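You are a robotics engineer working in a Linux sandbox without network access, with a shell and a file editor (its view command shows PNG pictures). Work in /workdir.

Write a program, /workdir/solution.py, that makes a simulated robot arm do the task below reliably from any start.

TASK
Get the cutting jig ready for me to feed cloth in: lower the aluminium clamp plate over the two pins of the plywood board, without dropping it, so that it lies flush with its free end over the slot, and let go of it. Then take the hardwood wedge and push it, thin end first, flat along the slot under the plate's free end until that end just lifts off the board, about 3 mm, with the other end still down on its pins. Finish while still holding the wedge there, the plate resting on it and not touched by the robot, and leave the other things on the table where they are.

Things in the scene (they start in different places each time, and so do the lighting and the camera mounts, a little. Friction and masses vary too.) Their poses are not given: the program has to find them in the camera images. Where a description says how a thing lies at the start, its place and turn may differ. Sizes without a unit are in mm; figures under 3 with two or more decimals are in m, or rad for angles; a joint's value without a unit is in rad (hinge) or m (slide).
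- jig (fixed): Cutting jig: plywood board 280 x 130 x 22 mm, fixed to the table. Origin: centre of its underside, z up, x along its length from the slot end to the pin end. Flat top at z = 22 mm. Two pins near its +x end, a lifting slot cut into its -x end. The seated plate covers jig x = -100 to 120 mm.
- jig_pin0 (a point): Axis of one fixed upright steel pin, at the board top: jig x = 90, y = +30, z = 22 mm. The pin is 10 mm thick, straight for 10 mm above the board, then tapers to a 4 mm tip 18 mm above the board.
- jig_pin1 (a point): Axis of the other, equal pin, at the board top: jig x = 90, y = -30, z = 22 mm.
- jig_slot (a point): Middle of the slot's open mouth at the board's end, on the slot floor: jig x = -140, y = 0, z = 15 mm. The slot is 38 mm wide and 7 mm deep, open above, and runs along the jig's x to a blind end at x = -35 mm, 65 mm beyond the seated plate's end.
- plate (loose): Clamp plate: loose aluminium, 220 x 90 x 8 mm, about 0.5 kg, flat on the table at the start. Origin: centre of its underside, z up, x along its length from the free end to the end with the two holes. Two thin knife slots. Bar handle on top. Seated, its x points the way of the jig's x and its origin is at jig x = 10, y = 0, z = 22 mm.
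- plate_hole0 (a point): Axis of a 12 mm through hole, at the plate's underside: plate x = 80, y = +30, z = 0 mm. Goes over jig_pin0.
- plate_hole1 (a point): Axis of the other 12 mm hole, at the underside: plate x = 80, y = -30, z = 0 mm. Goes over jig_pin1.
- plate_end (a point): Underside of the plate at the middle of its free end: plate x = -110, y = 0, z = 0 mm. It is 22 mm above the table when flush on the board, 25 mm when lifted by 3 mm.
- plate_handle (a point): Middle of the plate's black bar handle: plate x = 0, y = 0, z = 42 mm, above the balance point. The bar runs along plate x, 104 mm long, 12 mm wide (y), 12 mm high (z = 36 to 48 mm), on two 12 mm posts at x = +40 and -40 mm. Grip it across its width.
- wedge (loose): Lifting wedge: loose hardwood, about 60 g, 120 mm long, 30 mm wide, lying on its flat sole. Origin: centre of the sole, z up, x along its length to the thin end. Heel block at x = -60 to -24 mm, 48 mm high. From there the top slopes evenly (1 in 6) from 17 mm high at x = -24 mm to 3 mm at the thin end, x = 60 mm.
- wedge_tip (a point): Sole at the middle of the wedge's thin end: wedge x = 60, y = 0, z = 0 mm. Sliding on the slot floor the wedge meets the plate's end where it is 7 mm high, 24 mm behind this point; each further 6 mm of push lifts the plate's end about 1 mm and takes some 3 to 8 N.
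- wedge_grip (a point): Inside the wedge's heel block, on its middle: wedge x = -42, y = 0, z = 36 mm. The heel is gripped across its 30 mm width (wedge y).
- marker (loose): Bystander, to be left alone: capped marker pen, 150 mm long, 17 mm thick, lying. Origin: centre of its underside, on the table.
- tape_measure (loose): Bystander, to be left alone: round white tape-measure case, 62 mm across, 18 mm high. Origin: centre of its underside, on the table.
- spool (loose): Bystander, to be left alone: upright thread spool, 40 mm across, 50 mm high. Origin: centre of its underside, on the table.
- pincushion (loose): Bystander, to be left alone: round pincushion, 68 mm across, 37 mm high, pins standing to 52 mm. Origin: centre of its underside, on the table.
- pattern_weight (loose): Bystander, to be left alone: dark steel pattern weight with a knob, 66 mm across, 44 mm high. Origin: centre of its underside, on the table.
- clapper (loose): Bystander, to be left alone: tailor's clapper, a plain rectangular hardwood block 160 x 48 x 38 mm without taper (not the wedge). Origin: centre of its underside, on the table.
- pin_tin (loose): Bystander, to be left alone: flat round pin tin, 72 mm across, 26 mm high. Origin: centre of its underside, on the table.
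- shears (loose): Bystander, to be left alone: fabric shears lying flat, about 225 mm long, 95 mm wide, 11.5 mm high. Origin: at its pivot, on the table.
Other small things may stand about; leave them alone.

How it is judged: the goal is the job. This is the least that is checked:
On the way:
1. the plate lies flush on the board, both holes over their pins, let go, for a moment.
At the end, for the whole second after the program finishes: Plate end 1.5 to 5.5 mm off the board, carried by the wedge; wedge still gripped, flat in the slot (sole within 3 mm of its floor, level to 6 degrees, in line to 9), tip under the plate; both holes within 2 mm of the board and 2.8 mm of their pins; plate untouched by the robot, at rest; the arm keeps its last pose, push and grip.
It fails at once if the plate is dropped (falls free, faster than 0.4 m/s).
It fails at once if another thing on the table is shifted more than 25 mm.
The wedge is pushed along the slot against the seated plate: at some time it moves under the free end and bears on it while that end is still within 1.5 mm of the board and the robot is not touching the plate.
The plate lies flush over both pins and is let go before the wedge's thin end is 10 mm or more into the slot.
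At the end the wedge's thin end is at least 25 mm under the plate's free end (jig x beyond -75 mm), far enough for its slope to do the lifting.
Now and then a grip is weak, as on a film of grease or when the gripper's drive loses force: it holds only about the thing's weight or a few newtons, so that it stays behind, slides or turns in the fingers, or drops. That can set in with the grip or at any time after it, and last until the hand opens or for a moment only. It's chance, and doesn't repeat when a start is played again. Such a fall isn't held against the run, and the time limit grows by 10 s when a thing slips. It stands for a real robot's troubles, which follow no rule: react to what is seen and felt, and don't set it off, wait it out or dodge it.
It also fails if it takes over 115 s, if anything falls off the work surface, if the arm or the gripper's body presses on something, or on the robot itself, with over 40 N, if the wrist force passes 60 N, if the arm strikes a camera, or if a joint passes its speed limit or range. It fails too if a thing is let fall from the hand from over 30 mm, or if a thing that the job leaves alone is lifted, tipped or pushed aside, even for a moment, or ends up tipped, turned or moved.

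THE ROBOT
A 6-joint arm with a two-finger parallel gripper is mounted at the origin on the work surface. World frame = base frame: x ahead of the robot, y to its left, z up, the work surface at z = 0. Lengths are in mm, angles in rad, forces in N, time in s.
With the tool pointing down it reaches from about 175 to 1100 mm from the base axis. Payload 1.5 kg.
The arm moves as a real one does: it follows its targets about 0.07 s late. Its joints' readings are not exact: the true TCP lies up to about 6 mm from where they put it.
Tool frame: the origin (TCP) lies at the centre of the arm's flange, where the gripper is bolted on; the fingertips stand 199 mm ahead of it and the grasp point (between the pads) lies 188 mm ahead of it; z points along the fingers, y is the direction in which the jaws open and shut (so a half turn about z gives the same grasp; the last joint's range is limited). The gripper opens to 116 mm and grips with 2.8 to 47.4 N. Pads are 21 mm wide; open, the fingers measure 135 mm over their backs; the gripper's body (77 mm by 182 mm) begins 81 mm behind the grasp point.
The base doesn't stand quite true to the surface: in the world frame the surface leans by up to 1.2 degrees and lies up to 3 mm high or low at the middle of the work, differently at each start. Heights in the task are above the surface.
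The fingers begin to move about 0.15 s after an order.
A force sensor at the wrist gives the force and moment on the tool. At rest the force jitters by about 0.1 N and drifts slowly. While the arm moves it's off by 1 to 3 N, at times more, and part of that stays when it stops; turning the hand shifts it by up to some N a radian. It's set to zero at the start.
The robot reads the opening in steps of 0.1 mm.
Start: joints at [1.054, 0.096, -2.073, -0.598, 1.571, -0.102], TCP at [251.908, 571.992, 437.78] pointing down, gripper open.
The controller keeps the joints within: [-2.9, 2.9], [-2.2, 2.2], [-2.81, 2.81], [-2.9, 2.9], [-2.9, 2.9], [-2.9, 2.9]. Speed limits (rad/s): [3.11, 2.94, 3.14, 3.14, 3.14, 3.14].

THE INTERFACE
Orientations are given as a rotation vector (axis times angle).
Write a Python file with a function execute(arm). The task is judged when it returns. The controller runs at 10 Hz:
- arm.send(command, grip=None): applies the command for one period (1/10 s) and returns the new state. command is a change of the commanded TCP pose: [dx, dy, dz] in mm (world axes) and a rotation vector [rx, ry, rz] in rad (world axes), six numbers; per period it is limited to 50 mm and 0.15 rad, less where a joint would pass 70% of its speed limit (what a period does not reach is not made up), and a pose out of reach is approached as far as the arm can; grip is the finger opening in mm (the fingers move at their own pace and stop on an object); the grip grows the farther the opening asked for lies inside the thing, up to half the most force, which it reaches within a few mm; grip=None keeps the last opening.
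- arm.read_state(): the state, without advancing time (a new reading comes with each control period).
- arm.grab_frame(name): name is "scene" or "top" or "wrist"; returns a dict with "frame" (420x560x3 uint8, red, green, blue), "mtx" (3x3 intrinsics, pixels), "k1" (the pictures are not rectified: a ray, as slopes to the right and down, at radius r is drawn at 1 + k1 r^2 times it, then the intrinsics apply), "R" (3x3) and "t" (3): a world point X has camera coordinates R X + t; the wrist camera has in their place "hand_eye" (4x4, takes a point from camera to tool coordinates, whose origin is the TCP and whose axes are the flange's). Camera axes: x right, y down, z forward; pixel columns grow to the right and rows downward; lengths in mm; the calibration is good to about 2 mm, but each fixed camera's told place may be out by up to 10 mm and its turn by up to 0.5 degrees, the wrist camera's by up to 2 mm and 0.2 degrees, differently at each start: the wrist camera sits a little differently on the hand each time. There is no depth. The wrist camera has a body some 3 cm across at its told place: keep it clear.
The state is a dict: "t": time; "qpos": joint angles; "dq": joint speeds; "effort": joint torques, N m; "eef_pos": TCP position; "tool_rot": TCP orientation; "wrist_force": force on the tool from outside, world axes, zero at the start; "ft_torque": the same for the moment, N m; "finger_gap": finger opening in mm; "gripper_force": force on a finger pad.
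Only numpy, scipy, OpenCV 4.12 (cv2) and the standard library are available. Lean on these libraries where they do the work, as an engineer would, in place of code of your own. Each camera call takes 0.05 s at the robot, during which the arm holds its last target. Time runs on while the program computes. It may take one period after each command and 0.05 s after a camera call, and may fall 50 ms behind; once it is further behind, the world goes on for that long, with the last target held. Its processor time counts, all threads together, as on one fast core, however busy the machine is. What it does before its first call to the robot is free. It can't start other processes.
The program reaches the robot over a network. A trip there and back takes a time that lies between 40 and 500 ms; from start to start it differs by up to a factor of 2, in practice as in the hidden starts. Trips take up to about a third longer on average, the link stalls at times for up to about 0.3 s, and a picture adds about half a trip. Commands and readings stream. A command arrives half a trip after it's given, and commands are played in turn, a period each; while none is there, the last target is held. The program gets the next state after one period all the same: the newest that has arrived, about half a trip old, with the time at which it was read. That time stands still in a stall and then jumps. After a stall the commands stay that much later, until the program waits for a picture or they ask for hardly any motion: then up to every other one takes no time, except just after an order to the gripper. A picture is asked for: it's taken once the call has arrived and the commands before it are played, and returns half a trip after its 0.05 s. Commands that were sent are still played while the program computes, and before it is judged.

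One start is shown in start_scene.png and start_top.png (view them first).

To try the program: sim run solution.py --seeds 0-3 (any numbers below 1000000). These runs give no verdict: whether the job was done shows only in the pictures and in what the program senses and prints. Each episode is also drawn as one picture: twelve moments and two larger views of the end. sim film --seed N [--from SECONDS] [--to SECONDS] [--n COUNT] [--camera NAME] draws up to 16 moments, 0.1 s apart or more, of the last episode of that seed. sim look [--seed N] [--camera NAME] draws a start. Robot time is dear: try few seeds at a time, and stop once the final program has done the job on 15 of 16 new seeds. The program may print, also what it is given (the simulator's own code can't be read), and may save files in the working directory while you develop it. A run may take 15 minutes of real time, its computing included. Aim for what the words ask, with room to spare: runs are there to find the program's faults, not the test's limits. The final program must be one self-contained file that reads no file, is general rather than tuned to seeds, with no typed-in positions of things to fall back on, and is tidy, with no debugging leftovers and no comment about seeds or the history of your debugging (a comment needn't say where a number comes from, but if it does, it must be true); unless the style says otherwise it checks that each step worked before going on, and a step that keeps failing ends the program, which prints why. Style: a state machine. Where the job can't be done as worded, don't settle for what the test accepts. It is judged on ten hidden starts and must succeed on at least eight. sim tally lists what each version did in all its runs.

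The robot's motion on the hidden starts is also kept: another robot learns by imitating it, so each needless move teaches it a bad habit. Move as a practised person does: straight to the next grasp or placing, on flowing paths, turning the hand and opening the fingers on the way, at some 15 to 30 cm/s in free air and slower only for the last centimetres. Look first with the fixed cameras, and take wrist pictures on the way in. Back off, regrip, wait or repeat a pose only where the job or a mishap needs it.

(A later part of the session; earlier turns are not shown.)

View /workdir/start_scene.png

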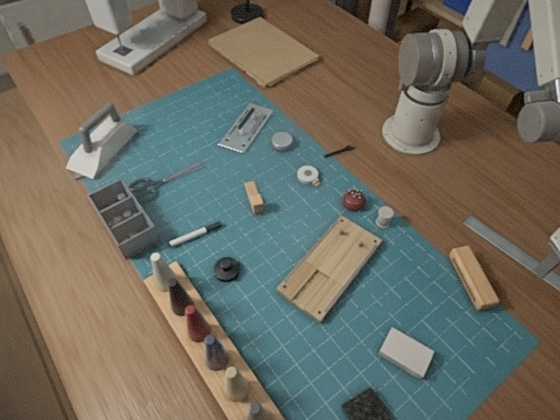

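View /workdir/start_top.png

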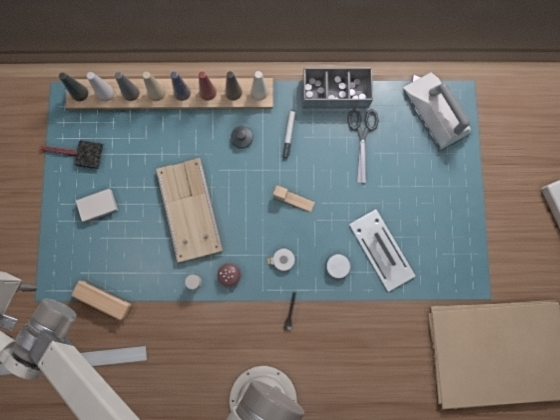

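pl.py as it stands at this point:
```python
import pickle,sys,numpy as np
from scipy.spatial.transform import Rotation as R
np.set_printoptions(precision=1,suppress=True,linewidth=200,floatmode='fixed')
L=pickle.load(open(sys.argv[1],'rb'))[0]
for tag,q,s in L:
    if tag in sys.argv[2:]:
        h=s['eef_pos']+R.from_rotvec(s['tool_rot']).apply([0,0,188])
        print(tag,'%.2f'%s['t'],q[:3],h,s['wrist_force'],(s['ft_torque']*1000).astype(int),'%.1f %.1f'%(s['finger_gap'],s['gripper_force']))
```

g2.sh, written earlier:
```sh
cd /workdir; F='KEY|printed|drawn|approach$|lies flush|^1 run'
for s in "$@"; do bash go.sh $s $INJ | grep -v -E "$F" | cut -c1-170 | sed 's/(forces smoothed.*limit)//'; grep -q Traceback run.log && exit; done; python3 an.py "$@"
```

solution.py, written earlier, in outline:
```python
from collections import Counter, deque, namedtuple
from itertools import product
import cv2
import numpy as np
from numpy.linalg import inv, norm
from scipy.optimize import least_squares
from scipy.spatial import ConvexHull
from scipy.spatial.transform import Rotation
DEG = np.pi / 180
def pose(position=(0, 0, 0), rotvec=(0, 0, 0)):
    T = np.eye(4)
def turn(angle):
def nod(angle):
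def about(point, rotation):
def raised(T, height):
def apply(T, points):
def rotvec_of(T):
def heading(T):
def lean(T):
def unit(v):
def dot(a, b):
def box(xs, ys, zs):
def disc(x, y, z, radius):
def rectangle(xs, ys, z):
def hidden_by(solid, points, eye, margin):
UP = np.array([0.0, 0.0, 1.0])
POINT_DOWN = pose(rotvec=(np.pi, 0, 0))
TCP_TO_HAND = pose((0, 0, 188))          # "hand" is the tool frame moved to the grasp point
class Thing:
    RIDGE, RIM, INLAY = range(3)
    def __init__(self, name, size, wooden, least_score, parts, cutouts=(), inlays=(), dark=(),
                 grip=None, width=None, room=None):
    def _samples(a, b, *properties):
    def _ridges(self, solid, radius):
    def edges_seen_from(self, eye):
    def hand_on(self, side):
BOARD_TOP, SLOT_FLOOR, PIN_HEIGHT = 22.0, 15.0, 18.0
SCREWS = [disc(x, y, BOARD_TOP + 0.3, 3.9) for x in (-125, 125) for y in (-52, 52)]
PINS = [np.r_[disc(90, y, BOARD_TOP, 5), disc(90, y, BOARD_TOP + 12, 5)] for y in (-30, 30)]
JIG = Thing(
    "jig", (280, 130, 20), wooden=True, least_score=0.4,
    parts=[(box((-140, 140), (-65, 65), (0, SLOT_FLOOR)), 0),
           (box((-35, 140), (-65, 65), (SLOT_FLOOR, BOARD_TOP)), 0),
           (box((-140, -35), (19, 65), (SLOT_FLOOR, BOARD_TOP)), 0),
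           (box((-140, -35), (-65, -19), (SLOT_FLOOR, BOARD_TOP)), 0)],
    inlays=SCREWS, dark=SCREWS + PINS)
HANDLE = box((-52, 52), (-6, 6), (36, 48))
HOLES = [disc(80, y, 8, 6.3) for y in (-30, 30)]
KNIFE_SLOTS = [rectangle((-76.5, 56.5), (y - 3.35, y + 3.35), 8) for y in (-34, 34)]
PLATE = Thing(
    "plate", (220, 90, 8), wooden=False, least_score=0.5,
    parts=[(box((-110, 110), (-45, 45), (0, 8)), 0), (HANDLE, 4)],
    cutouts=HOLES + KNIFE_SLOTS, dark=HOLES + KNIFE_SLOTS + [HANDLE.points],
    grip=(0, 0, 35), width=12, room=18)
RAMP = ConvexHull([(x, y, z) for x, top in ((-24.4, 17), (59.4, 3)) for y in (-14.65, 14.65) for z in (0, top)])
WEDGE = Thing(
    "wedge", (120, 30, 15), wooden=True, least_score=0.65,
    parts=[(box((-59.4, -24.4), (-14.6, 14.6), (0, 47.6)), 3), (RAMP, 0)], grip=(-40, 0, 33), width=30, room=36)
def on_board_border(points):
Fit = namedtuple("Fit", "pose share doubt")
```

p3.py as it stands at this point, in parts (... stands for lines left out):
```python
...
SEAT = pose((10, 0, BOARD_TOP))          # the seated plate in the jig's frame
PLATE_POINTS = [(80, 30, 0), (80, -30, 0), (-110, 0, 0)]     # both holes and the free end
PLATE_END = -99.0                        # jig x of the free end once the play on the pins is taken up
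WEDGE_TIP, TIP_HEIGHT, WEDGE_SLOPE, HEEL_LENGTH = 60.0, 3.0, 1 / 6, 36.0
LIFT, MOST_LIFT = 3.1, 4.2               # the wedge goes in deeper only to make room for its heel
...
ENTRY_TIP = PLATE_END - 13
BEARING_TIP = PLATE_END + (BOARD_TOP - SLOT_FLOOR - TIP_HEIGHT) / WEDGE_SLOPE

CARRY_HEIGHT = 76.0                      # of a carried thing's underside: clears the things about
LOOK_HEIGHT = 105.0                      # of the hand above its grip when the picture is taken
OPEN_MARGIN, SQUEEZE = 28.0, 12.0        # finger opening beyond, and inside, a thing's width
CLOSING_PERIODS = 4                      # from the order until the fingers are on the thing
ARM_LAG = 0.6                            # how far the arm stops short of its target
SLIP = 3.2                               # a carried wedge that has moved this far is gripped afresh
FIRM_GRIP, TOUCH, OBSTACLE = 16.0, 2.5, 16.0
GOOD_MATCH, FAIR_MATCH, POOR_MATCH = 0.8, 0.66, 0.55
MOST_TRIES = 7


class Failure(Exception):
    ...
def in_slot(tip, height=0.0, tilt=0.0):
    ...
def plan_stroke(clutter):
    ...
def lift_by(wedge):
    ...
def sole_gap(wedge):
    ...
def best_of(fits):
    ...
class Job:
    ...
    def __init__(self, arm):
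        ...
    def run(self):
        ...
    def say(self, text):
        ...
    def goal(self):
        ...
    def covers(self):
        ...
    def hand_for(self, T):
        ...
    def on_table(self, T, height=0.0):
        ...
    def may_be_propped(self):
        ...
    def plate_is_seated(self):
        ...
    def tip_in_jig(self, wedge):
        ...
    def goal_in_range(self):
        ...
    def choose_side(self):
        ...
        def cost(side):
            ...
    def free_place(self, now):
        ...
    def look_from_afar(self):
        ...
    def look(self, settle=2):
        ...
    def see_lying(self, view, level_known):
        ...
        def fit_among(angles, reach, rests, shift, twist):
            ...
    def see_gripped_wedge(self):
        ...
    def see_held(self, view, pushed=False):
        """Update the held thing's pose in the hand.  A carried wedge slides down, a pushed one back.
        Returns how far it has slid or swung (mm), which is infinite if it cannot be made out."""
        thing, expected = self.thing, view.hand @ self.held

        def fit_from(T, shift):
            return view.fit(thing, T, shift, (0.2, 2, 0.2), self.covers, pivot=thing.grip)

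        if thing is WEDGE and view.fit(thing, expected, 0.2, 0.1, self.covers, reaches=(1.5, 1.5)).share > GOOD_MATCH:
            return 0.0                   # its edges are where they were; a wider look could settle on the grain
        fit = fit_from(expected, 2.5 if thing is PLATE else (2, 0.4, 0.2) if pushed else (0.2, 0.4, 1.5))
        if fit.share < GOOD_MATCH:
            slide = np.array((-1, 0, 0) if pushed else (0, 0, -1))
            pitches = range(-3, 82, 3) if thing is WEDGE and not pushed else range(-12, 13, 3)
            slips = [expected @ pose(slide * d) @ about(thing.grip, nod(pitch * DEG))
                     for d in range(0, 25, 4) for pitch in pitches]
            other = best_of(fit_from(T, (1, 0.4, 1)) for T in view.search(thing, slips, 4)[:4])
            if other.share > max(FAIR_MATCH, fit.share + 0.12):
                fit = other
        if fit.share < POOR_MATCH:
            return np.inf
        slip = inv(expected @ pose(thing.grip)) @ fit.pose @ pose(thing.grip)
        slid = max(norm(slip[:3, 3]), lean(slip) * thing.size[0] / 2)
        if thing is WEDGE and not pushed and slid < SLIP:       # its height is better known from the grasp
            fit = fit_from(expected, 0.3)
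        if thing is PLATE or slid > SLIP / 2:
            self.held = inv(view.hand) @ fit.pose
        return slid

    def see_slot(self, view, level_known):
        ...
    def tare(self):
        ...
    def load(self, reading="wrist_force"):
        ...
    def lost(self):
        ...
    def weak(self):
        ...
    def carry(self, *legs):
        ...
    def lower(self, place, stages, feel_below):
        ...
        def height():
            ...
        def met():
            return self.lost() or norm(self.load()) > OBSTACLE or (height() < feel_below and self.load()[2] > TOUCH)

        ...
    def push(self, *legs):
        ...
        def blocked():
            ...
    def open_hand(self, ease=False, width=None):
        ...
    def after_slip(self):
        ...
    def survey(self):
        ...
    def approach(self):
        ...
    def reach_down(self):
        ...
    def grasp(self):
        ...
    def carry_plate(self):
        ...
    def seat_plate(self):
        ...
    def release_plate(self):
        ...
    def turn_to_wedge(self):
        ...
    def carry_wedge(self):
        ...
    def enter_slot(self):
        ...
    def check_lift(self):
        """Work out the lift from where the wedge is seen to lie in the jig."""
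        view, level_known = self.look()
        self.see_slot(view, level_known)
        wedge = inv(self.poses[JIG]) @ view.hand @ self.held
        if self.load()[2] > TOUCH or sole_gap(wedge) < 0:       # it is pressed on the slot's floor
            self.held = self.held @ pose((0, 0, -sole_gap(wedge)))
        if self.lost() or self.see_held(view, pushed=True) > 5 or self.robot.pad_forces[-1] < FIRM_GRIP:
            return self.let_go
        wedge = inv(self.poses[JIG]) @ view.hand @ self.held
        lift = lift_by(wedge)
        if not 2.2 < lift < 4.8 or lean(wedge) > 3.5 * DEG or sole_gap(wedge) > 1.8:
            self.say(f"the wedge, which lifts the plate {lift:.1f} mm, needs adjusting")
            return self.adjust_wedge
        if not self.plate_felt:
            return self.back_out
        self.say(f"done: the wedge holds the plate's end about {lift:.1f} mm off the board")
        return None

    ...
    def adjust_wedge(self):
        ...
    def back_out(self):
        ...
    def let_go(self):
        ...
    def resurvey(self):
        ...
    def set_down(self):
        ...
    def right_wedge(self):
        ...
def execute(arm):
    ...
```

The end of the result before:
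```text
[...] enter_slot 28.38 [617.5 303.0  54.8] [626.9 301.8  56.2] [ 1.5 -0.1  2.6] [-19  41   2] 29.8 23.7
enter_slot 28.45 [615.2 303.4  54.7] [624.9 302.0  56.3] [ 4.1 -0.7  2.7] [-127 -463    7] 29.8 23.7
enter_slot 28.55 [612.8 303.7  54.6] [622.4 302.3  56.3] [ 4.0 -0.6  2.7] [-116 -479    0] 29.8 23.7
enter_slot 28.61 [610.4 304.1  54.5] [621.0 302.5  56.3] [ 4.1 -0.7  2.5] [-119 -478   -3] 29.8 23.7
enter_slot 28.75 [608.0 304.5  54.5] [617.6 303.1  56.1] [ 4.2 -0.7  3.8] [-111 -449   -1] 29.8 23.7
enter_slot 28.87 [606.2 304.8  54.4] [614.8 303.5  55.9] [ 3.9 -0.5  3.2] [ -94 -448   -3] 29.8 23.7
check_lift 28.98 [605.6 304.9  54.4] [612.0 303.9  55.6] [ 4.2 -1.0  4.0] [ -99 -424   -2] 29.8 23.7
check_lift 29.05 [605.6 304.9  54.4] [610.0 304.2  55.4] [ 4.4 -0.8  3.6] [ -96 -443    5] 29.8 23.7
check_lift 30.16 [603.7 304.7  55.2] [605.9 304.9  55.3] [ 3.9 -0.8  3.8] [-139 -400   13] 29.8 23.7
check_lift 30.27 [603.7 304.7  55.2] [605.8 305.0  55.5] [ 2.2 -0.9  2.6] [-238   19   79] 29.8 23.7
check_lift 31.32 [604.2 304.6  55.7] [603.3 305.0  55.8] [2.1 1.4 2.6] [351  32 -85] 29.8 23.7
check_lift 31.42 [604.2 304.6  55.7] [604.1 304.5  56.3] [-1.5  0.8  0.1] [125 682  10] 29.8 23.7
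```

```bash
cd /workdir && python3 pl.py data/r206.pkl seat_plate release_plate | tail -24; python3 - <<'E'
import pickle
from solution import *
np.set_printoptions(precision=2,suppress=True,linewidth=200)
L,S,F=pickle.load(open('data/r204.pkl','rb'))
for i,n,g,f,c in F:
    if n=='wedge' and S[i][3]!='approach':
        d=inv(g)@f[0];print(i,S[i][3],'%.2f'%f[1],d[:3,3],rotvec_of(d)/DEG)
E
cat ov2.py
```

```text
seat_plate 11.51 [553.1  96.9  76.7] [557.7 100.1  86.4] [-0.7 -0.1 -5.6] [ 9 84  2] 11.7 23.7
seat_plate 11.60 [553.1  96.9  73.9] [552.2  98.5  83.3] [-0.7  0.2 -6.8] [-19 167   6] 11.7 23.7
seat_plate 11.68 [553.2  96.9  71.1] [552.6  97.8  83.4] [ 0.4  0.3 -5.2] [-13 -18  10] 11.7 23.7
seat_plate 11.80 [553.3  96.8  68.1] [553.1  97.4  80.6] [ 0.6  0.3 -5.8] [-1 -8 11] 11.7 23.7
seat_plate 11.91 [553.4  96.8  65.0] [552.6  97.1  76.0] [ 0.1  0.4 -5.9] [-2  7  8] 11.7 23.7
seat_plate 12.00 [553.4  96.8  62.1] [552.4  97.0  72.6] [ 0.4  0.5 -6.1] [5 1 8] 11.7 23.7
seat_plate 12.11 [553.5  96.8  60.0] [552.3  97.0  68.9] [ 0.4  0.0 -6.0] [ 0 -8  8] 11.7 23.7
seat_plate 12.21 [553.5  96.8  58.8] [552.3  97.0  65.7] [ 0.3  0.2 -5.9] [-1  4  9] 11.7 23.7
seat_plate 12.29 [553.5  96.8  58.0] [552.2  96.9  63.1] [ 0.0  0.3 -5.8] [1 5 8] 11.7 23.7
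seat_plate 12.40 [553.5  96.8  57.6] [552.1  96.9  60.3] [ 0.4  0.0 -6.1] [-5 -4  1] 11.7 23.7
seat_plate 12.49 [553.5  96.8  57.4] [552.1  96.9  58.8] [ 0.0  0.4 -6.2] [-4 41  0] 11.7 23.7
seat_plate 12.61 [553.6  96.8  57.1] [553.2  97.0  58.5] [-0.5  0.4 -6.0] [ 27 197 -36] 11.7 23.7
seat_plate 12.70 [553.6  96.8  56.9] [553.3  97.0  58.1] [-0.7  0.4 -5.7] [ 40 250 -34] 11.7 23.7
seat_plate 12.81 [553.6  96.8  56.7] [553.3  97.0  57.9] [-1.7  0.6 -6.1] [ 30 491 -31] 11.7 23.7
seat_plate 12.90 [553.6  96.8  56.4] [553.4  97.0  57.8] [-1.8  0.5 -5.7] [ 38 533 -31] 11.7 23.7
seat_plate 13.01 [553.6  96.8  56.2] [553.4  97.0  57.5] [-2.7  0.7 -5.1] [ 77 689 -34] 11.7 23.7
seat_plate 13.07 [553.6  96.8  55.9] [553.4  97.0  57.3] [-3.7  0.8 -4.0] [ 86 877 -35] 11.7 23.7
seat_plate 13.19 [553.6  96.8  55.7] [553.4  97.0  57.2] [-11.1  -0.0   4.9] [ -36 2319  -41] 11.7 23.7
release_plate 13.30 [553.6  96.8  55.4] [553.5  97.0  57.3] [-15.8  -0.4  10.6] [-123 3245  -48] 11.7 23.7
release_plate 13.41 [553.4  97.0  57.8] [553.5  97.0  57.2] [-20.5  -0.6  16.4] [-200 4176  -51] 11.7 23.7
release_plate 13.50 [553.4  97.0  57.8] [553.5  97.0  57.2] [-24.7  -1.1  21.2] [-267 5001  -49] 11.7 23.7
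release_plate 13.61 [553.4  97.0  57.8] [553.5  97.0  57.2] [-28.7  -1.4  25.6] [-336 5760  -69] 11.7 23.7
release_plate 13.68 [553.4  97.0  57.8] [553.5  97.0  57.2] [-28.7  -1.2  25.6] [-334 5760  -59] 11.7 23.7
release_plate 13.80 [553.4  97.0  57.8] [555.0  97.2  58.0] [-0.2  0.8 -0.1] [30 43  8] 18.0 0.0
6 grasp 1.00 [-0.56 -0.87  0.  ] [0.   0.01 0.06]
6 grasp 1.00 [0.08 0.28 0.  ] [0.   0.   0.06]
7 carry_wedge 0.76 [-0.03 -0.06  0.01] [ 0.   -0.    0.01]
7 carry_wedge 0.96 [ 0.54 -0.29 -1.66] [-0.04 -1.1  -0.05]
7 carry_wedge 0.96 [0.13 0.06 0.75] [-0.   -1.63 -0.04]
8 check_lift 0.67 [0.27 0.04 0.05] [-0.01  0.02 -0.02]
8 check_lift 0.87 [0.79 0.08 1.57] [-0.01 -2.25 -0.03]
9 check_lift 0.60 [-0.    0.07 -0.03] [-0.01 -0.01 -0.02]
9 check_lift 0.89 [ 1.23 -0.1   1.31] [-0.02 -1.88 -0.02]
10 check_lift 0.96 [ 0.35 -0.05  0.1 ] [-0.    0.06  0.01]
import sys,pickle
exec(open('p1.py').read());exec(open('dbg.py').read());N={'jig':JIG,'plate':PLATE,'wedge':WEDGE};ims=[]
np.set_printoptions(precision=2,suppress=True,linewidth=200,legacy='1.25')
for a in sys.argv[1:]:
    sd,i=a.split(':');i=int(i);L,S,F=pickle.load(open(f'data/r{sd}.pkl','rb'));n,f,s,tag=S[i]
    v=WristView(f,pose(s['eef_pos'],s['tool_rot']),s['finger_gap']);best={}
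    for j,th,g,ft,c in F:
        if j==i and ft[1]>=best.get(th,(0,))[0]: best[th]=(ft[1],(N[th],ft[0],[(N[a],b) for a,b in c]));print(a,th,(inv(g)@ft[0])[:3,3],ft[1])
    im=overlay(v,[b[1] for b in best.values()],4)[760:1400,760:1640].copy();cv2.putText(im,f'{sd} {tag} {s["t"]:.1f}',(5,20),0,.6,(0,255,255),2);ims.append(im)
while len(ims)%2: ims.append(ims[0]*0)
cv2.imwrite('m.png',np.vstack([np.hstack(ims[i:i+2]) for i in range(0,len(ims),2)]))
```

```bash
cd /workdir && python3 ov2.py 204:6 204:7 204:8 204:10 >/dev/null; python3 pl.py data/r204.pkl grasp carry_wedge | head -16
```

View /workdir/m.png

```text
grasp 7.61 [ 428.2 -422.6   35.2] [ 429.2 -425.8   49.5] [ 0.1 -0.4  0.1] [-59  -6   2] 40.0 0.0
grasp 7.67 [ 428.2 -422.6   35.2] [ 429.0 -425.4   44.5] [-0.1  0.3  0.3] [-42   0   3] 40.0 0.0
grasp 7.81 [ 428.2 -422.6   35.2] [ 428.1 -424.1   38.8] [0.3 0.1 0.1] [-26   6   2] 40.0 0.0
grasp 7.89 [ 428.2 -422.6   35.2] [ 428.3 -424.2   37.6] [0.5 0.0 0.2] [-37  -6  -1] 40.0 0.0
grasp 7.99 [ 428.2 -422.6   35.2] [ 428.1 -423.9   36.7] [ 0.5 -0.2 -0.0] [-38  -6   8] 40.0 0.0
grasp 7.99 [ 428.2 -422.6   35.2] [ 428.1 -423.9   36.7] [ 0.5 -0.2 -0.0] [-38  -6   8] 40.0 0.0
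grasp 8.15 [ 428.2 -422.6   35.2] [ 428.0 -423.6   36.5] [0.2 0.0 0.2] [-38  -3   6] 31.9 0.0
grasp 8.23 [ 428.2 -422.6   35.2] [ 427.9 -423.6   36.5] [ 0.3 -0.1  0.2] [-47  -2   4] 21.6 0.0
grasp 8.40 [ 428.2 -422.6   35.2] [ 428.1 -423.3   36.5] [-0.6 -1.0 -0.5] [-244  206   -5] 11.7 23.7
grasp 8.47 [ 428.2 -422.6   35.2] [ 428.2 -423.2   36.5] [-0.8 -1.3 -0.2] [-261  220   -2] 11.7 23.7
grasp 21.18 [564.0 -88.2  35.8] [565.8 -91.4  56.3] [-0.0 -0.0  0.3] [-29  23   3] 58.0 0.0
grasp 21.28 [564.0 -88.2  35.8] [566.0 -90.3  47.4] [ 0.5 -0.4 -0.2] [-15   8   3] 58.0 0.0
grasp 21.34 [564.0 -88.2  35.8] [565.0 -89.5  42.1] [ 0.0 -0.2 -0.7] [-13   2   4] 58.0 0.0
grasp 21.50 [564.0 -88.2  35.8] [563.9 -88.1  36.4] [-0.2 -0.2 -0.0] [-20  17   0] 58.0 0.0
grasp 21.59 [564.0 -88.2  35.8] [564.2 -87.9  36.5] [ 0.1 -0.0  0.1] [-25   3   0] 58.0 0.0
grasp 22.29 [564.0 -88.2  35.8] [564.1 -87.8  36.6] [ 0.6 -0.3  1.9] [ -65 -107   -1] 29.8 23.7
```

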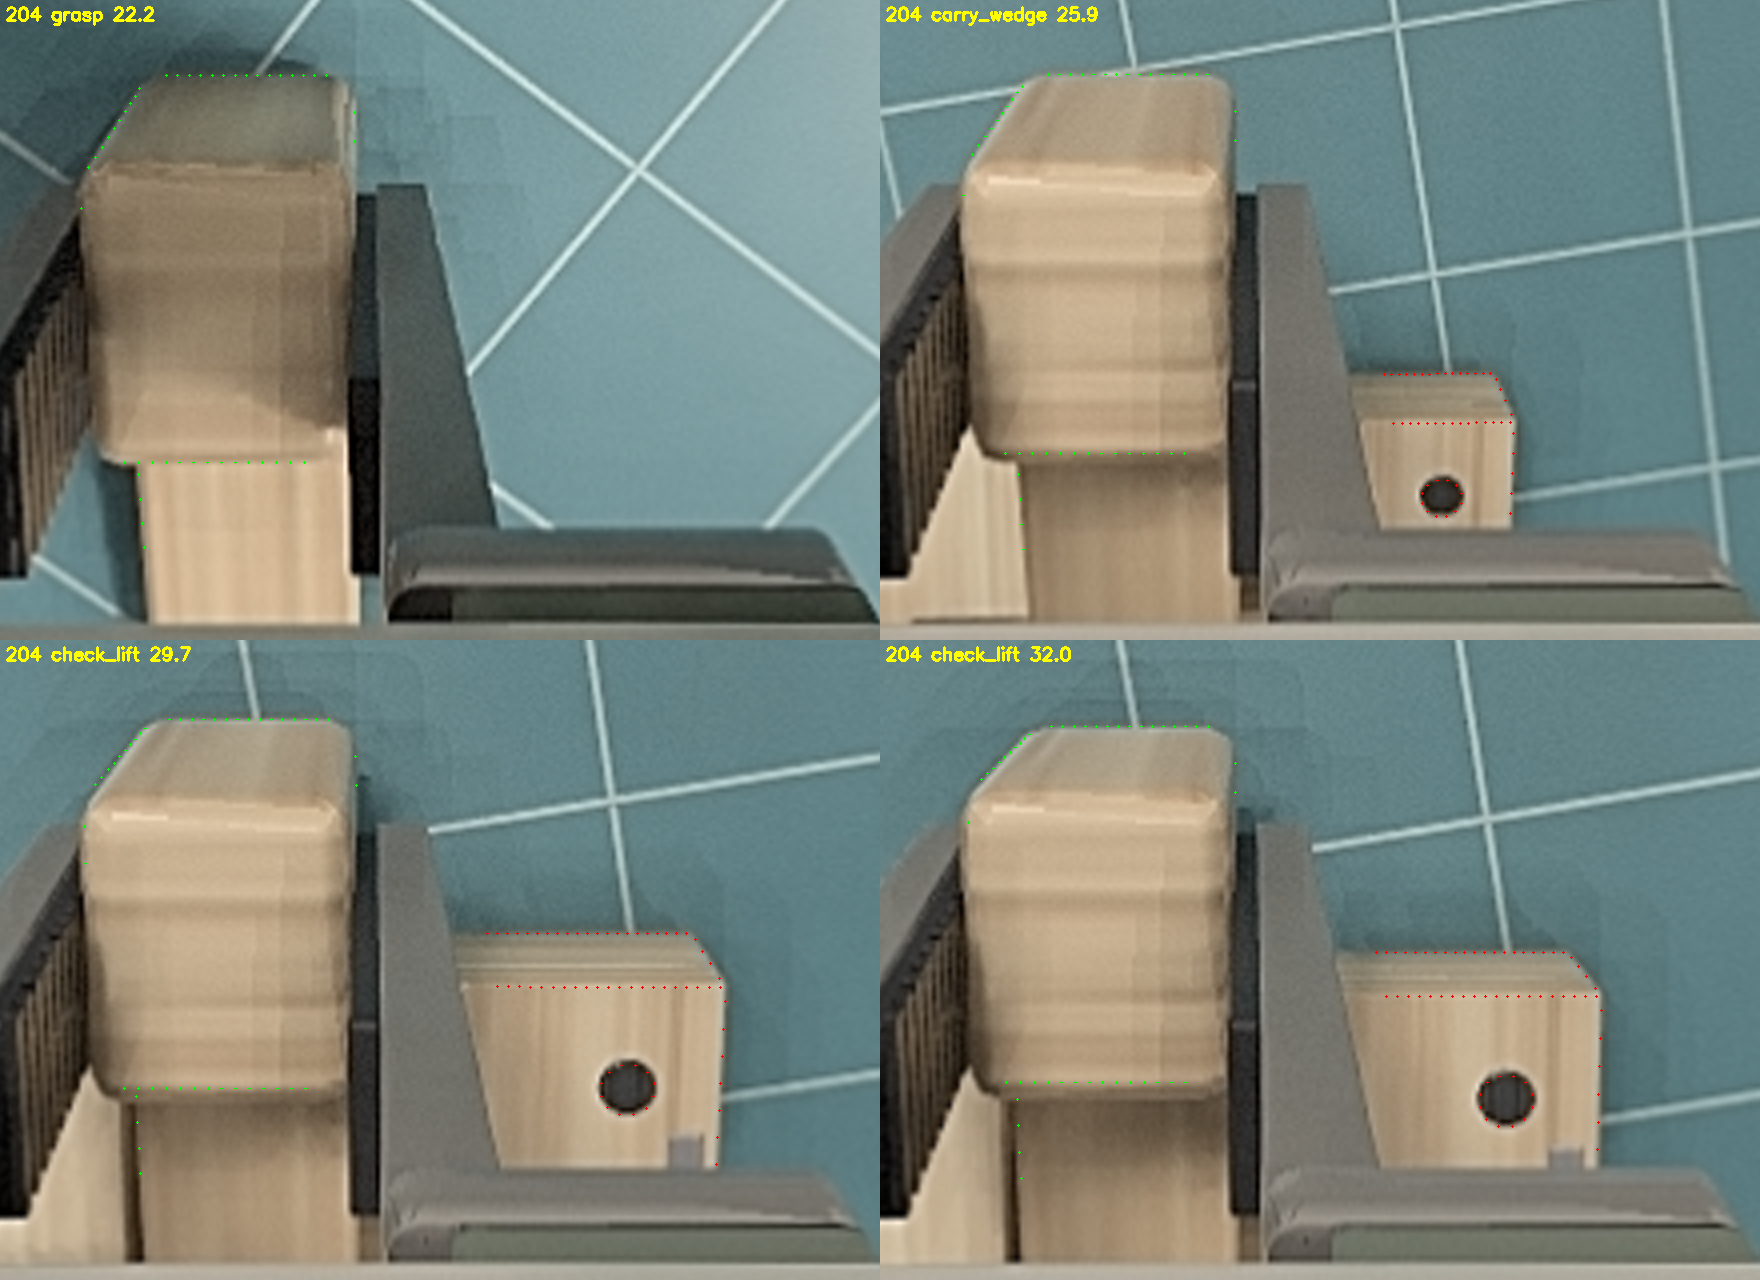

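```bash
cd /workdir && cat > t13.py <<'E'
import pickle,glob
from solution import *
np.set_printoptions(precision=2,suppress=True,linewidth=200)
D=[np.eye(4),pose((-3,0,0)),pose((-6,0,0)),pose((0,0,-3)),pose((0,0,-6)),about(WEDGE.grip,nod(3*DEG)),about(WEDGE.grip,nod(6*DEG)),about(WEDGE.grip,nod(12*DEG))]
rows=[]
for fn in sorted(glob.glob('data/r*.pkl')):
    L,S,F=pickle.load(open(fn,'rb'));held=None
    for i,s in enumerate(S):
        if s[0]!='wrist':continue
        fs=[f for f in F if f[0]==i and f[1]=='wedge']
        if not fs or s[3] not in('grasp','carry_wedge','check_lift'):continue
        st=s[2];v=WristView(s[1],pose(st['eef_pos'],st['tool_rot']),st['finger_gap'])
        if s[3]=='grasp': held=inv(v.hand)@max(fs,key=lambda f:f[3][1])[3][0]
        elif held is not None:
            cov=[(PLATE,b) for a,b in fs[0][4] if a=='plate']
            rows.append((held[0,0]>0,s[3][:5],fn[6:-4],np.array([v.fit(WEDGE,v.hand@held@inv(d),0.2,0.1,cov,reaches=(1.5,1.5)).share for d in D])))
for r in sorted(rows,key=lambda r:r[:2]):print(*r)
E
python3 t13.py
```

```text
False carry 129 [0.69 0.07 0.03 0.3  0.21 0.49 0.23 0.05]
False carry 13 [0.89 0.33 0.22 0.67 0.34 0.59 0.61 0.27]
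False carry 15 [0.74 0.21 0.   0.16 0.14 0.43 0.33 0.14]
False carry 16 [0.89 0.09 0.1  0.27 0.29 0.49 0.13 0.13]
False carry 17 [0.83 0.12 0.05 0.33 0.3  0.44 0.34 0.11]
False carry 18 [0.91 0.16 0.1  0.39 0.2  0.26 0.19 0.37]
False carry 181 [0.95 0.   0.   0.21 0.2  0.57 0.31 0.07]
False carry 184 [0.82 0.24 0.03 0.45 0.19 0.76 0.41 0.18]
False carry 20 [0.91 0.12 0.05 0.36 0.3  0.44 0.25 0.11]
False carry 204 [0.76 0.2  0.05 0.51 0.36 0.36 0.15 0.39]
False carry 206 [0.96 0.14 0.05 0.6  0.27 0.64 0.39 0.14]
False carry 21 [0.81 0.15 0.03 0.35 0.28 0.44 0.36 0.26]
False carry 22 [0.98 0.12 0.1  0.39 0.31 0.56 0.36 0.36]
False carry 23 [0.78 0.09 0.07 0.62 0.27 0.5  0.46 0.11]
False carry 30 [0.93 0.17 0.12 0.52 0.24 0.56 0.55 0.19]
False carry 31 [0.96 0.26 0.15 0.67 0.43 0.6  0.53 0.47]
False carry 32 [0.57 0.09 0.03 0.22 0.24 0.33 0.15 0.11]
False carry 33 [0.96 0.14 0.05 0.36 0.23 0.42 0.27 0.09]
False check 129 [0.93 0.07 0.03 0.34 0.24 0.6  0.39 0.09]
False check 13 [0.65 0.6  0.2  0.39 0.39 0.59 0.88 0.39]
False check 13 [0.74 0.23 0.07 0.74 0.75 0.96 0.64 0.32]
False check 15 [0.7  0.14 0.   0.4  0.09 0.33 0.47 0.2 ]
False check 16 [0.85 0.16 0.07 0.27 0.23 0.38 0.11 0.16]
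False check 17 [0.85 0.12 0.07 0.33 0.23 0.49 0.23 0.14]
False check 18 [0.96 0.16 0.1  0.65 0.22 0.57 0.19 0.35]
False check 181 [0.95 0.   0.   0.6  0.29 0.57 0.43 0.15]
False check 184 [0.8  0.15 0.03 0.57 0.19 0.62 0.57 0.09]
False check 20 [0.96 0.1  0.07 0.3  0.28 0.51 0.3  0.11]
False check 204 [0.78 0.14 0.07 0.64 0.29 0.47 0.39 0.43]
False check 204 [0.37 0.16 0.1  0.36 0.64 0.87 0.54 0.41]
False check 204 [0.41 0.14 0.1  0.24 0.55 0.87 0.52 0.39]
False check 206 [1.   0.14 0.05 0.67 0.25 0.62 0.41 0.11]
False check 21 [0.79 0.12 0.   0.3  0.28 0.45 0.4  0.33]
False check 22 [0.98 0.12 0.05 0.5  0.29 0.55 0.36 0.41]
False check 22 [0.7  0.22 0.1  0.58 0.6  0.95 0.63 0.45]
False check 22 [0.64 0.2  0.15 0.35 0.57 0.7  0.73 0.14]
False check 22 [0.64 0.2  0.12 0.4  0.64 0.82 0.7  0.45]
False check 23 [0.76 0.16 0.1  0.56 0.25 0.57 0.43 0.2 ]
False check 30 [0.96 0.05 0.1  0.45 0.24 0.53 0.45 0.14]
False check 31 [0.81 0.14 0.15 0.64 0.35 0.55 0.49 0.38]
False check 32 [0.63 0.18 0.05 0.28 0.24 0.4  0.43 0.09]
False check 33 [0.98 0.1  0.1  0.64 0.23 0.6  0.25 0.09]
True carry 34 [0.98 0.7  0.51 0.9  0.67 0.85 0.63 0.53]
True check 34 [0.78 0.29 0.29 0.6  0.33 0.8  0.67 0.38]
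```

```bash
cd /workdir && python3 - <<'E'
p=open('p3.py').read()
def rep(a,b):
    global p
    assert p.count(a)==1,a
    p=p.replace(a,b)
rep('''        if thing is WEDGE and view.fit(thing, expected, 0.2, 0.1, self.covers, reaches=(1.5, 1.5)).share > GOOD_MATCH:
            return 0.0                   # its edges are where they were; a wider look could settle on the grain
''','''        # Are the wedge's edges where they were?  A wider look could settle on the heel's grain or shading.
        if thing is WEDGE:
            unmoved = view.fit(thing, expected, 0.2, 0.1, self.covers, reaches=(1.5, 1.5))
            if unmoved.share > (GOOD_MATCH if self.side == 0 else 0.62):
                return 0.0
''')
rep('''        if thing is WEDGE and not pushed and slid < SLIP:       # its height is better known from the grasp
            fit = fit_from(expected, 0.3)
        if thing is PLATE or slid > SLIP / 2:
''','''        if thing is PLATE or slid > SLIP:        # short of a slip, the wedge is better known from the grasp
''')
rep('''        wedge = inv(self.poses[JIG]) @ view.hand @ self.held
        if self.load()[2] > TOUCH or sole_gap(wedge) < 0:       # it is pressed on the slot's floor
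            self.held = self.held @ pose((0, 0, -sole_gap(wedge)))
        if self.lost() or self.see_held(view, pushed=True) > 5 or self.robot.pad_forces[-1] < FIRM_GRIP:
            return self.let_go
        wedge = inv(self.poses[JIG]) @ view.hand @ self.held
''','''        if self.lost() or self.see_held(view, pushed=True) > SLIP or self.robot.pad_forces[-1] < FIRM_GRIP:
            return self.let_go
        wedge = inv(self.poses[JIG]) @ view.hand @ self.held
        if self.load()[2] > TOUCH or sole_gap(wedge) < 0:       # it is pressed on the slot's floor
            wedge = raised(wedge, -sole_gap(wedge))
''')
rep("# a carried wedge that has moved this far is gripped afresh","# a wedge that has moved this far in the fingers is gripped afresh")
rep('''            return self.lost() or norm(self.load()) > OBSTACLE or (height() < feel_below and self.load()[2] > TOUCH)
''','''            borne = height() < feel_below and self.load()[2] > TOUCH
            return self.lost() or borne or norm(self.load()) > (TOUCH if height() < 0.5 else OBSTACLE)
''')
open('p3.py','w').write(p)
E
bash g2.sh 204 206
```

```text
seed 204: ran (31.34 s, 1.0 s of it while the program computed)
  peaks : {'wrist_N': 20.75, 'joint_speed': 0.51}
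    29.0 check_lift side 3 [45.95 -0.28  1.14 -0.03  0.13 -0.01] [ 2.18 -0.84 -0.11]
     29.8 s: done: the wedge holds the plate's end about 2.9 mm off the board
    END [-1.52 -0.72 -0.02  0.01  0.09  0.35] [ 2.79 -0.66  1.71]
seed 206: ran (26.12 s, 0.86 s of it while the program computed)
  peaks : {'wrist_N': 21.34, 'joint_speed': 0.5}
    24.1 check_lift side 3 [50.71 -0.06  0.94  0.01  0.12  0.  ] [ 2.38  1.09 -0.75]
     24.6 s: done: the wedge holds the plate's end about 2.9 mm off the board
    END [-1.62  0.48 -0.16 -0.03  0.05 -0.05] [2.32 0.96 0.13]
204 {'seat_plate': 18, 'release_plate': 21} q6max 2.52 []  onset 18-22 mm before end shares p0.99 p0.78 j0.99 p0.91 w0.86 w1.00 w0.76 j0.67 j0.65 w0.78
206 {'release_plate': 22} q6max 2.12 []  onset 19-23 mm before end shares p0.99 p0.99 j0.96 p0.99 w0.93 w0.72 w0.98 j0.94 j0.75 w0.98
```

```bash
cd /workdir && cat p1.py p2.py p3.py > solution.py && md5sum solution.py; awk 'length>120{print FNR}' solution.py; for r in 212-215 216-219; do sim run solution.py --seeds $r | sed 's/(forces smoothed.*limit)//' | grep -v -E "printed|lies flush"; done
```

```text
b30981f8758edd67c5a2ce3f8fa3766e  solution.py
seed 212: ran (29.03 s, 0.7 s of it while the program computed)
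  peaks : {'wrist_N': 9.82, 'joint_speed': 0.29}
     27.6 s: done: the wedge holds the plate's end about 3.1 mm off the board
seed 213: ran (27.81 s, 0.74 s of it while the program computed)
  peaks : {'wrist_N': 9.43, 'joint_speed': 0.23}
     26.3 s: done: the wedge holds the plate's end about 3.5 mm off the board
seed 214: ran (29.06 s, 0.78 s of it while the program computed)
  peaks : {'wrist_N': 15.28, 'joint_speed': 0.29}
     27.6 s: done: the wedge holds the plate's end about 3.7 mm off the board
seed 215: ran (40.43 s, 0.9 s of it while the program computed)
  peaks : {'wrist_N': 22.53, 'joint_speed': 0.49}
     11.9 s: the board's end does not show past the plate
     21.1 s: the wrist cannot turn the wedge far enough in one grip
     39.0 s: done: the wedge holds the plate's end about 3.0 mm off the board
seed 212 drawn, picture: /workdir/pics/film_100_212.png
seed 213 drawn, picture: /workdir/pics/film_100_213.png
seed 214 drawn, picture: /workdir/pics/film_100_214.png
seed 215 drawn, picture: /workdir/pics/film_100_215.png
4 run
seed 216: ran (38.31 s, 0.77 s of it while the program computed)
  peaks : {'wrist_N': 26.3, 'joint_speed': 0.39}
     18.2 s: the wrist cannot turn the wedge far enough in one grip
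     36.8 s: done: the wedge holds the plate's end about 2.8 mm off the board
seed 217: ran (31.65 s, 0.73 s of it while the program computed)
  peaks : {'wrist_N': 8.72, 'joint_speed': 0.36}
     30.1 s: done: the wedge holds the plate's end about 3.4 mm off the board
seed 218: ran (27.04 s, 0.81 s of it while the program computed)
  peaks : {'wrist_N': 13.34, 'joint_speed': 0.22}
     25.6 s: done: the wedge holds the plate's end about 3.2 mm off the board
seed 219: ran (28.44 s, 0.77 s of it while the program computed)
  peaks : {'wrist_N': 10.06, 'joint_speed': 0.48}
     13.8 s: something stands behind the slot: the wedge has to start heel up and level out past it
     27.0 s: done: the wedge holds the plate's end about 3.0 mm off the board
seed 216 drawn, picture: /workdir/pics/film_104_216.png
seed 217 drawn, picture: /workdir/pics/film_104_217.png
seed 218 drawn, picture: /workdir/pics/film_104_218.png
seed 219 drawn, picture: /workdir/pics/film_104_219.png
4 run
```

```bash
cd /workdir && md5sum solution.py; ls pics | grep -E "_22[0-7]"; for r in 220-223 224-227; do sim run solution.py --seeds $r | sed 's/(forces smoothed.*limit)//' | grep -v -E "printed|lies flush"; done
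```

```text
b30981f8758edd67c5a2ce3f8fa3766e  solution.py
seed 220: ran (33.33 s, 0.84 s of it while the program computed)
  peaks : {'wrist_N': 55.7, 'joint_speed': 0.27}
      8.9 s: the plate has slipped
     31.9 s: done: the wedge holds the plate's end about 3.0 mm off the board
seed 221: ran (29.27 s, 0.62 s of it while the program computed)
  peaks : {'wrist_N': 20.66, 'joint_speed': 0.23}
     27.8 s: done: the wedge holds the plate's end about 3.0 mm off the board
seed 222: ran (28.83 s, 0.69 s of it while the program computed)
  peaks : {'wrist_N': 13.81, 'joint_speed': 0.21}
     27.3 s: done: the wedge holds the plate's end about 3.4 mm off the board
seed 223: ran (28.31 s, 0.88 s of it while the program computed)
  peaks : {'wrist_N': 22.52, 'joint_speed': 0.22}
     26.8 s: done: the wedge holds the plate's end about 3.2 mm off the board
seed 220 drawn, picture: /workdir/pics/film_108_220.png
seed 221 drawn, picture: /workdir/pics/film_108_221.png
seed 222 drawn, picture: /workdir/pics/film_108_222.png
seed 223 drawn, picture: /workdir/pics/film_108_223.png
4 run
seed 224: ran (28.62 s, 0.65 s of it while the program computed)
  peaks : {'wrist_N': 19.22, 'joint_speed': 0.47}
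     14.2 s: something stands behind the slot: the wedge has to start heel up and level out past it
     27.1 s: done: the wedge holds the plate's end about 2.4 mm off the board
seed 225: ran (27.0 s, 0.54 s of it while the program computed)
  peaks : {'wrist_N': 14.25, 'joint_speed': 0.49}
     25.6 s: done: the wedge holds the plate's end about 2.8 mm off the board
seed 226: ran (28.53 s, 0.5 s of it while the program computed)
  peaks : {'wrist_N': 5.74, 'joint_speed': 0.24}
     27.1 s: done: the wedge holds the plate's end about 3.5 mm off the board
seed 227: ran (28.79 s, 0.71 s of it while the program computed)
  peaks : {'wrist_N': 9.78, 'joint_speed': 0.21}
     27.3 s: done: the wedge holds the plate's end about 3.4 mm off the board
seed 224 drawn, picture: /workdir/pics/film_112_224.png
seed 225 drawn, picture: /workdir/pics/film_112_225.png
seed 226 drawn, picture: /workdir/pics/film_112_226.png
seed 227 drawn, picture: /workdir/pics/film_112_227.png
4 run
```

```bash
cd /workdir && sim film --seed 220 --from 6 --to 21 --n 16 --camera wrist | tail -1; cp $(ls -t pics/part_*_220.png | head -1) m.png
```

View /workdir/m.png

View /workdir/pics/film_108_220.png

```text
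picture: /workdir/pics/part_3_220.png
```

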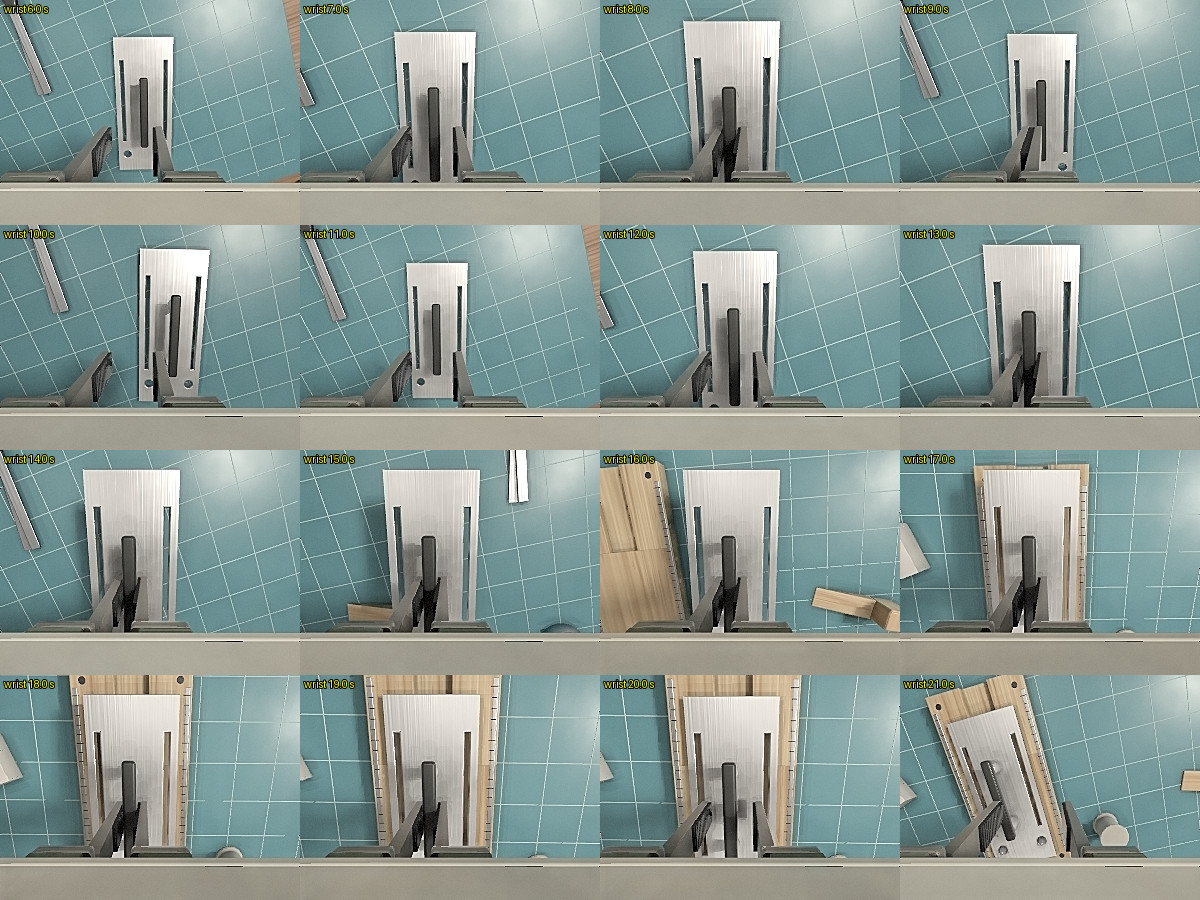

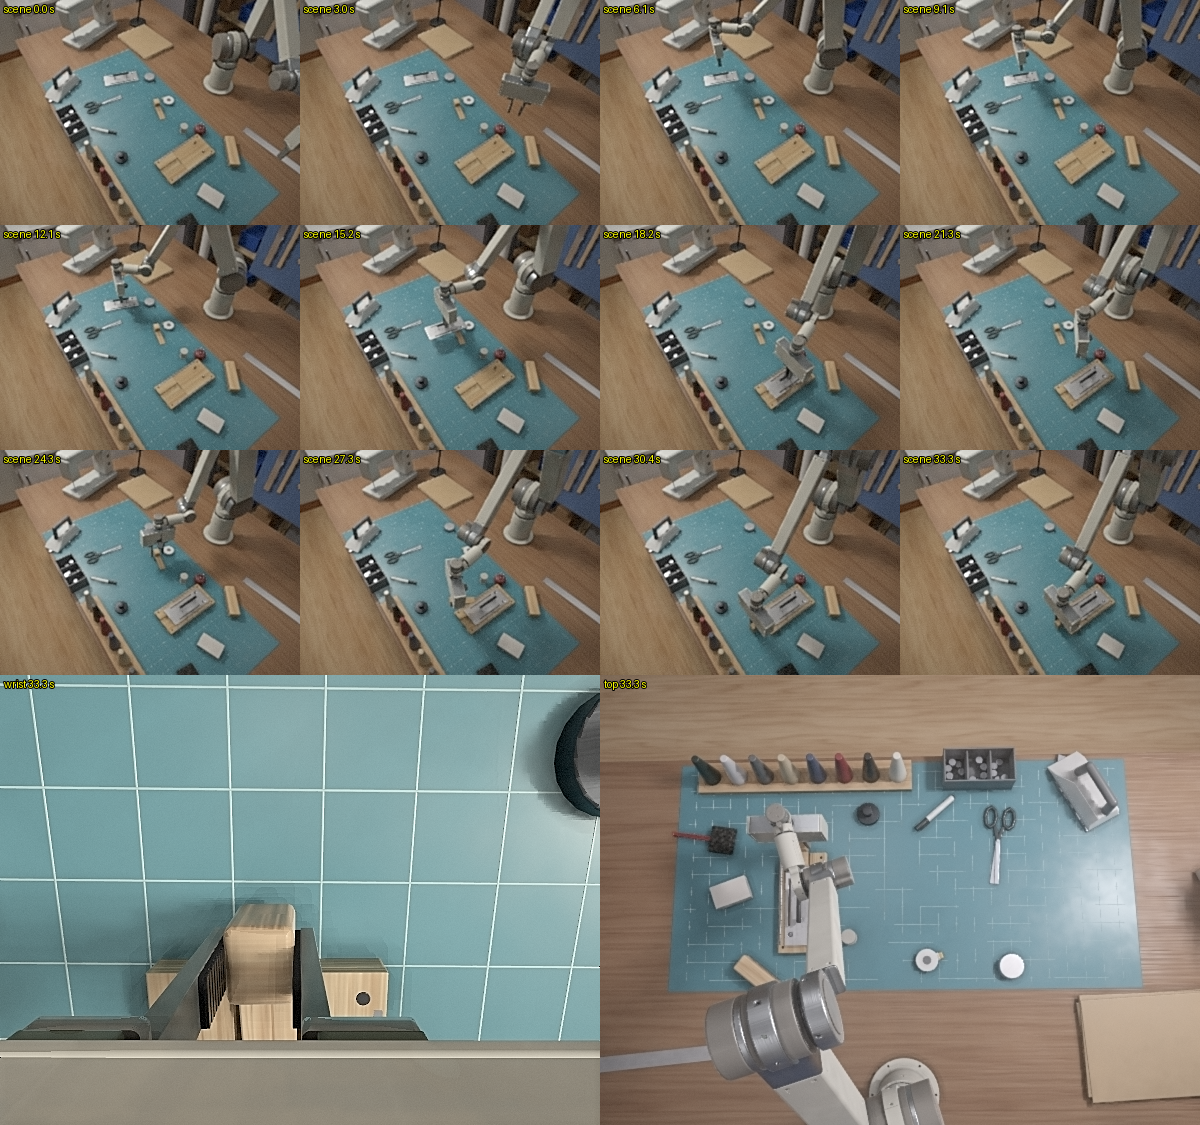

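```bash
cd /workdir && bash g2.sh 220; python3 pl.py data/r220.pkl seat_plate release_plate | tail -24;  python3 pl.py data/r220.pkl enter_slot | tail -22
```

```text
seed 220: ran (28.84 s, 0.77 s of it while the program computed)
  peaks : {'wrist_N': 12.34, 'joint_speed': 0.27}
    26.7 check_lift side 3 [47.67 -0.43  1.68 -0.05  0.24 -0.  ] [ 4.09 -0.53  5.14]
     27.3 s: done: the wedge holds the plate's end about 3.0 mm off the board
    END [-1.02 -0.17 -0.27  0.02  0.15 -0.09] [ 4.38 -0.39  6.37]
220 {'release_plate': 13} q6max 1.49 []  onset 18-21 mm before end shares p0.98 p0.95 j0.98 p0.95 w0.89 w0.89 w0.96 j0.96 j0.89 w0.89
seat_plate 12.58 [524.4 277.2  93.5] [533.0 276.9  96.7] [-0.7  0.8 -5.5] [-4 20 21] 11.7 23.7
seat_plate 12.66 [516.1 277.8  91.3] [533.4 277.1  97.0] [-0.9  0.7 -5.3] [-14  14  12] 11.7 23.7
seat_plate 12.75 [510.1 278.3  88.9] [534.0 277.4  97.7] [ 0.8  0.8 -4.5] [ -13 -208   10] 11.7 23.7
seat_plate 12.88 [508.2 278.5  86.3] [523.4 277.2  92.8] [-0.4  1.3 -5.5] [-23 -18  25] 11.7 23.7
seat_plate 12.97 [508.2 278.6  83.6] [513.6 277.3  89.3] [-1.5  0.6 -6.1] [-39 111  21] 11.7 23.7
seat_plate 13.08 [508.3 278.6  80.9] [508.2 277.8  87.3] [-1.1  0.9 -5.7] [-60 145  28] 11.7 23.7
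seat_plate 13.16 [508.4 278.7  78.2] [508.8 278.6  88.1] [-0.4  1.0 -5.0] [-9 11 21] 11.7 23.7
seat_plate 13.28 [508.4 278.8  75.4] [509.5 279.1  86.5] [-0.6  0.8 -5.3] [-19   0  17] 11.7 23.7
seat_plate 13.36 [508.5 278.8  72.4] [509.2 278.9  83.1] [-0.7  0.3 -5.3] [-31  16  26] 11.7 23.7
seat_plate 13.45 [508.6 278.9  69.3] [508.8 278.8  79.6] [-0.5  0.6 -5.6] [-37  22  22] 11.7 23.7
seat_plate 13.57 [508.6 278.9  66.5] [508.8 278.8  76.0] [-0.6  0.9 -5.5] [-23  13  26] 11.7 23.7
seat_plate 13.66 [508.7 279.0  64.6] [508.7 278.8  73.2] [-1.8  0.5 -4.7] [-78 357  42] 11.7 23.7
seat_plate 13.78 [508.7 279.0  63.4] [508.3 278.8  68.7] [-3.4  0.2 -5.1] [-131  769   69] 11.7 23.7
seat_plate 13.88 [508.7 279.0  62.7] [508.3 278.8  66.2] [-4.3  0.7 -4.7] [-89 882  60] 11.7 23.7
seat_plate 13.99 [508.7 279.0  62.3] [508.3 278.8  64.1] [-4.0  0.5 -4.8] [-70 957  63] 11.7 23.7
seat_plate 14.07 [508.8 279.0  62.1] [508.4 278.8  63.4] [-4.8  0.5 -4.6] [ -84 1058   64] 11.7 23.7
seat_plate 14.18 [508.8 279.0  61.8] [508.3 279.0  62.9] [-6.0 -0.6 -3.3] [-347 1294   65] 11.7 23.7
seat_plate 14.29 [508.8 279.0  61.6] [508.2 279.1  62.6] [-7.7 -2.1 -1.8] [-641 1558   61] 11.7 23.7
release_plate 14.38 [508.8 279.1  61.4] [508.2 279.2  62.5] [-8.8 -2.5 -0.6] [-719 1790   68] 11.7 23.7
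release_plate 14.47 [508.2 279.1  63.2] [508.1 279.1  62.3] [-10.3  -3.0   0.3] [-807 2003   65] 11.7 23.7
release_plate 14.58 [508.2 279.1  63.2] [508.0 279.2  62.0] [-11.7  -4.1   2.1] [-936 2342   70] 11.7 23.7
release_plate 14.69 [508.2 279.1  63.2] [508.0 279.2  61.9] [-10.9  -4.5   0.9] [-1113  2099    68] 11.7 23.7
release_plate 14.77 [508.2 279.1  63.2] [508.3 279.5  62.2] [ 0.5  0.1 -0.3] [-54 -39  11] 12.7 0.0
release_plate 14.88 [508.2 279.1  63.2] [508.6 279.6  62.5] [-0.7  0.8  0.2] [-17  16  14] 23.9 0.0
enter_slot 24.56 [728.2 281.2  60.7] [726.5 281.4  70.2] [-0.4 -0.1 -0.8] [-30 -14  25] 30.0 23.6
enter_slot 24.67 [728.3 281.2  58.2] [727.5 281.0  64.3] [-0.6  0.0 -1.0] [-30   5  19] 30.0 23.6
enter_slot 24.77 [727.7 281.3  56.4] [728.1 281.2  62.2] [-0.6  0.7 -0.5] [-15  -5  22] 30.0 23.6
enter_slot 24.87 [725.9 281.2  55.6] [728.4 281.3  60.6] [-0.9  0.8 -0.4] [-19  -2  22] 30.0 23.6
enter_slot 24.98 [723.5 281.2  55.4] [728.6 281.4  58.6] [-0.8  0.9 -0.6] [-20   6  25] 30.0 23.6
enter_slot 25.06 [721.1 281.2  55.1] [728.9 281.5  58.1] [-0.5  0.7 -0.7] [-22  13  21] 30.0 23.6
enter_slot 25.18 [718.6 281.1  54.9] [729.4 281.7  58.4] [-0.4  0.7 -0.2] [-16 -27  23] 30.0 23.6
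enter_slot 25.28 [715.6 281.1  54.7] [725.8 280.6  55.4] [-0.5  0.4 -0.8] [-14  -4  23] 30.0 23.6
enter_slot 25.32 [712.0 281.0  54.4] [723.9 280.0  54.3] [1.3 0.8 3.4] [  4 -59  14] 30.0 23.6
enter_slot 25.48 [708.2 281.0  54.2] [719.4 278.7  54.5] [0.0 1.0 1.5] [  6 -14  16] 30.0 23.6
enter_slot 25.58 [704.3 280.9  53.9] [715.4 278.4  54.5] [-0.1  0.7  0.7] [-26 -17  17] 30.0 23.6
enter_slot 25.68 [700.4 280.8  53.7] [711.3 279.1  54.5] [-0.2  0.4  1.0] [-30 -22  21] 30.0 23.6
enter_slot 25.77 [696.5 280.8  53.4] [707.0 280.0  54.5] [-0.5  0.8  0.5] [-24 -14  18] 30.0 23.6
enter_slot 25.88 [692.9 280.7  53.2] [702.9 280.6  54.5] [-0.6  0.5  0.8] [-19 -35  22] 30.0 23.6
enter_slot 25.98 [689.9 280.7  53.0] [699.1 280.9  54.4] [-0.6  0.7  1.0] [-14 -38  20] 30.0 23.6
enter_slot 26.08 [687.4 280.6  52.9] [695.2 281.0  54.4] [-0.1  0.5  1.2] [-13 -69  16] 30.0 23.6
enter_slot 26.18 [684.9 280.6  52.8] [692.4 281.0  54.5] [2.2 0.5 0.1] [   4 -524    8] 30.0 23.6
enter_slot 26.26 [682.5 280.5  52.7] [690.2 280.9  54.5] [2.6 0.6 1.5] [   5 -585    8] 30.0 23.6
enter_slot 26.38 [680.1 280.5  52.5] [687.3 280.9  54.4] [2.5 0.5 2.2] [  12 -677    5] 30.0 23.6
enter_slot 26.48 [677.7 280.5  52.4] [685.0 280.9  54.4] [2.7 0.6 2.9] [  19 -728    7] 30.0 23.6
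enter_slot 26.57 [675.2 280.4  52.3] [683.0 280.9  54.4] [3.2 0.5 3.3] [  14 -776    6] 30.0 23.6
enter_slot 26.67 [673.4 280.4  52.2] [680.5 280.9  54.3] [3.5 0.2 4.6] [  22 -837    4] 30.0 23.6
```

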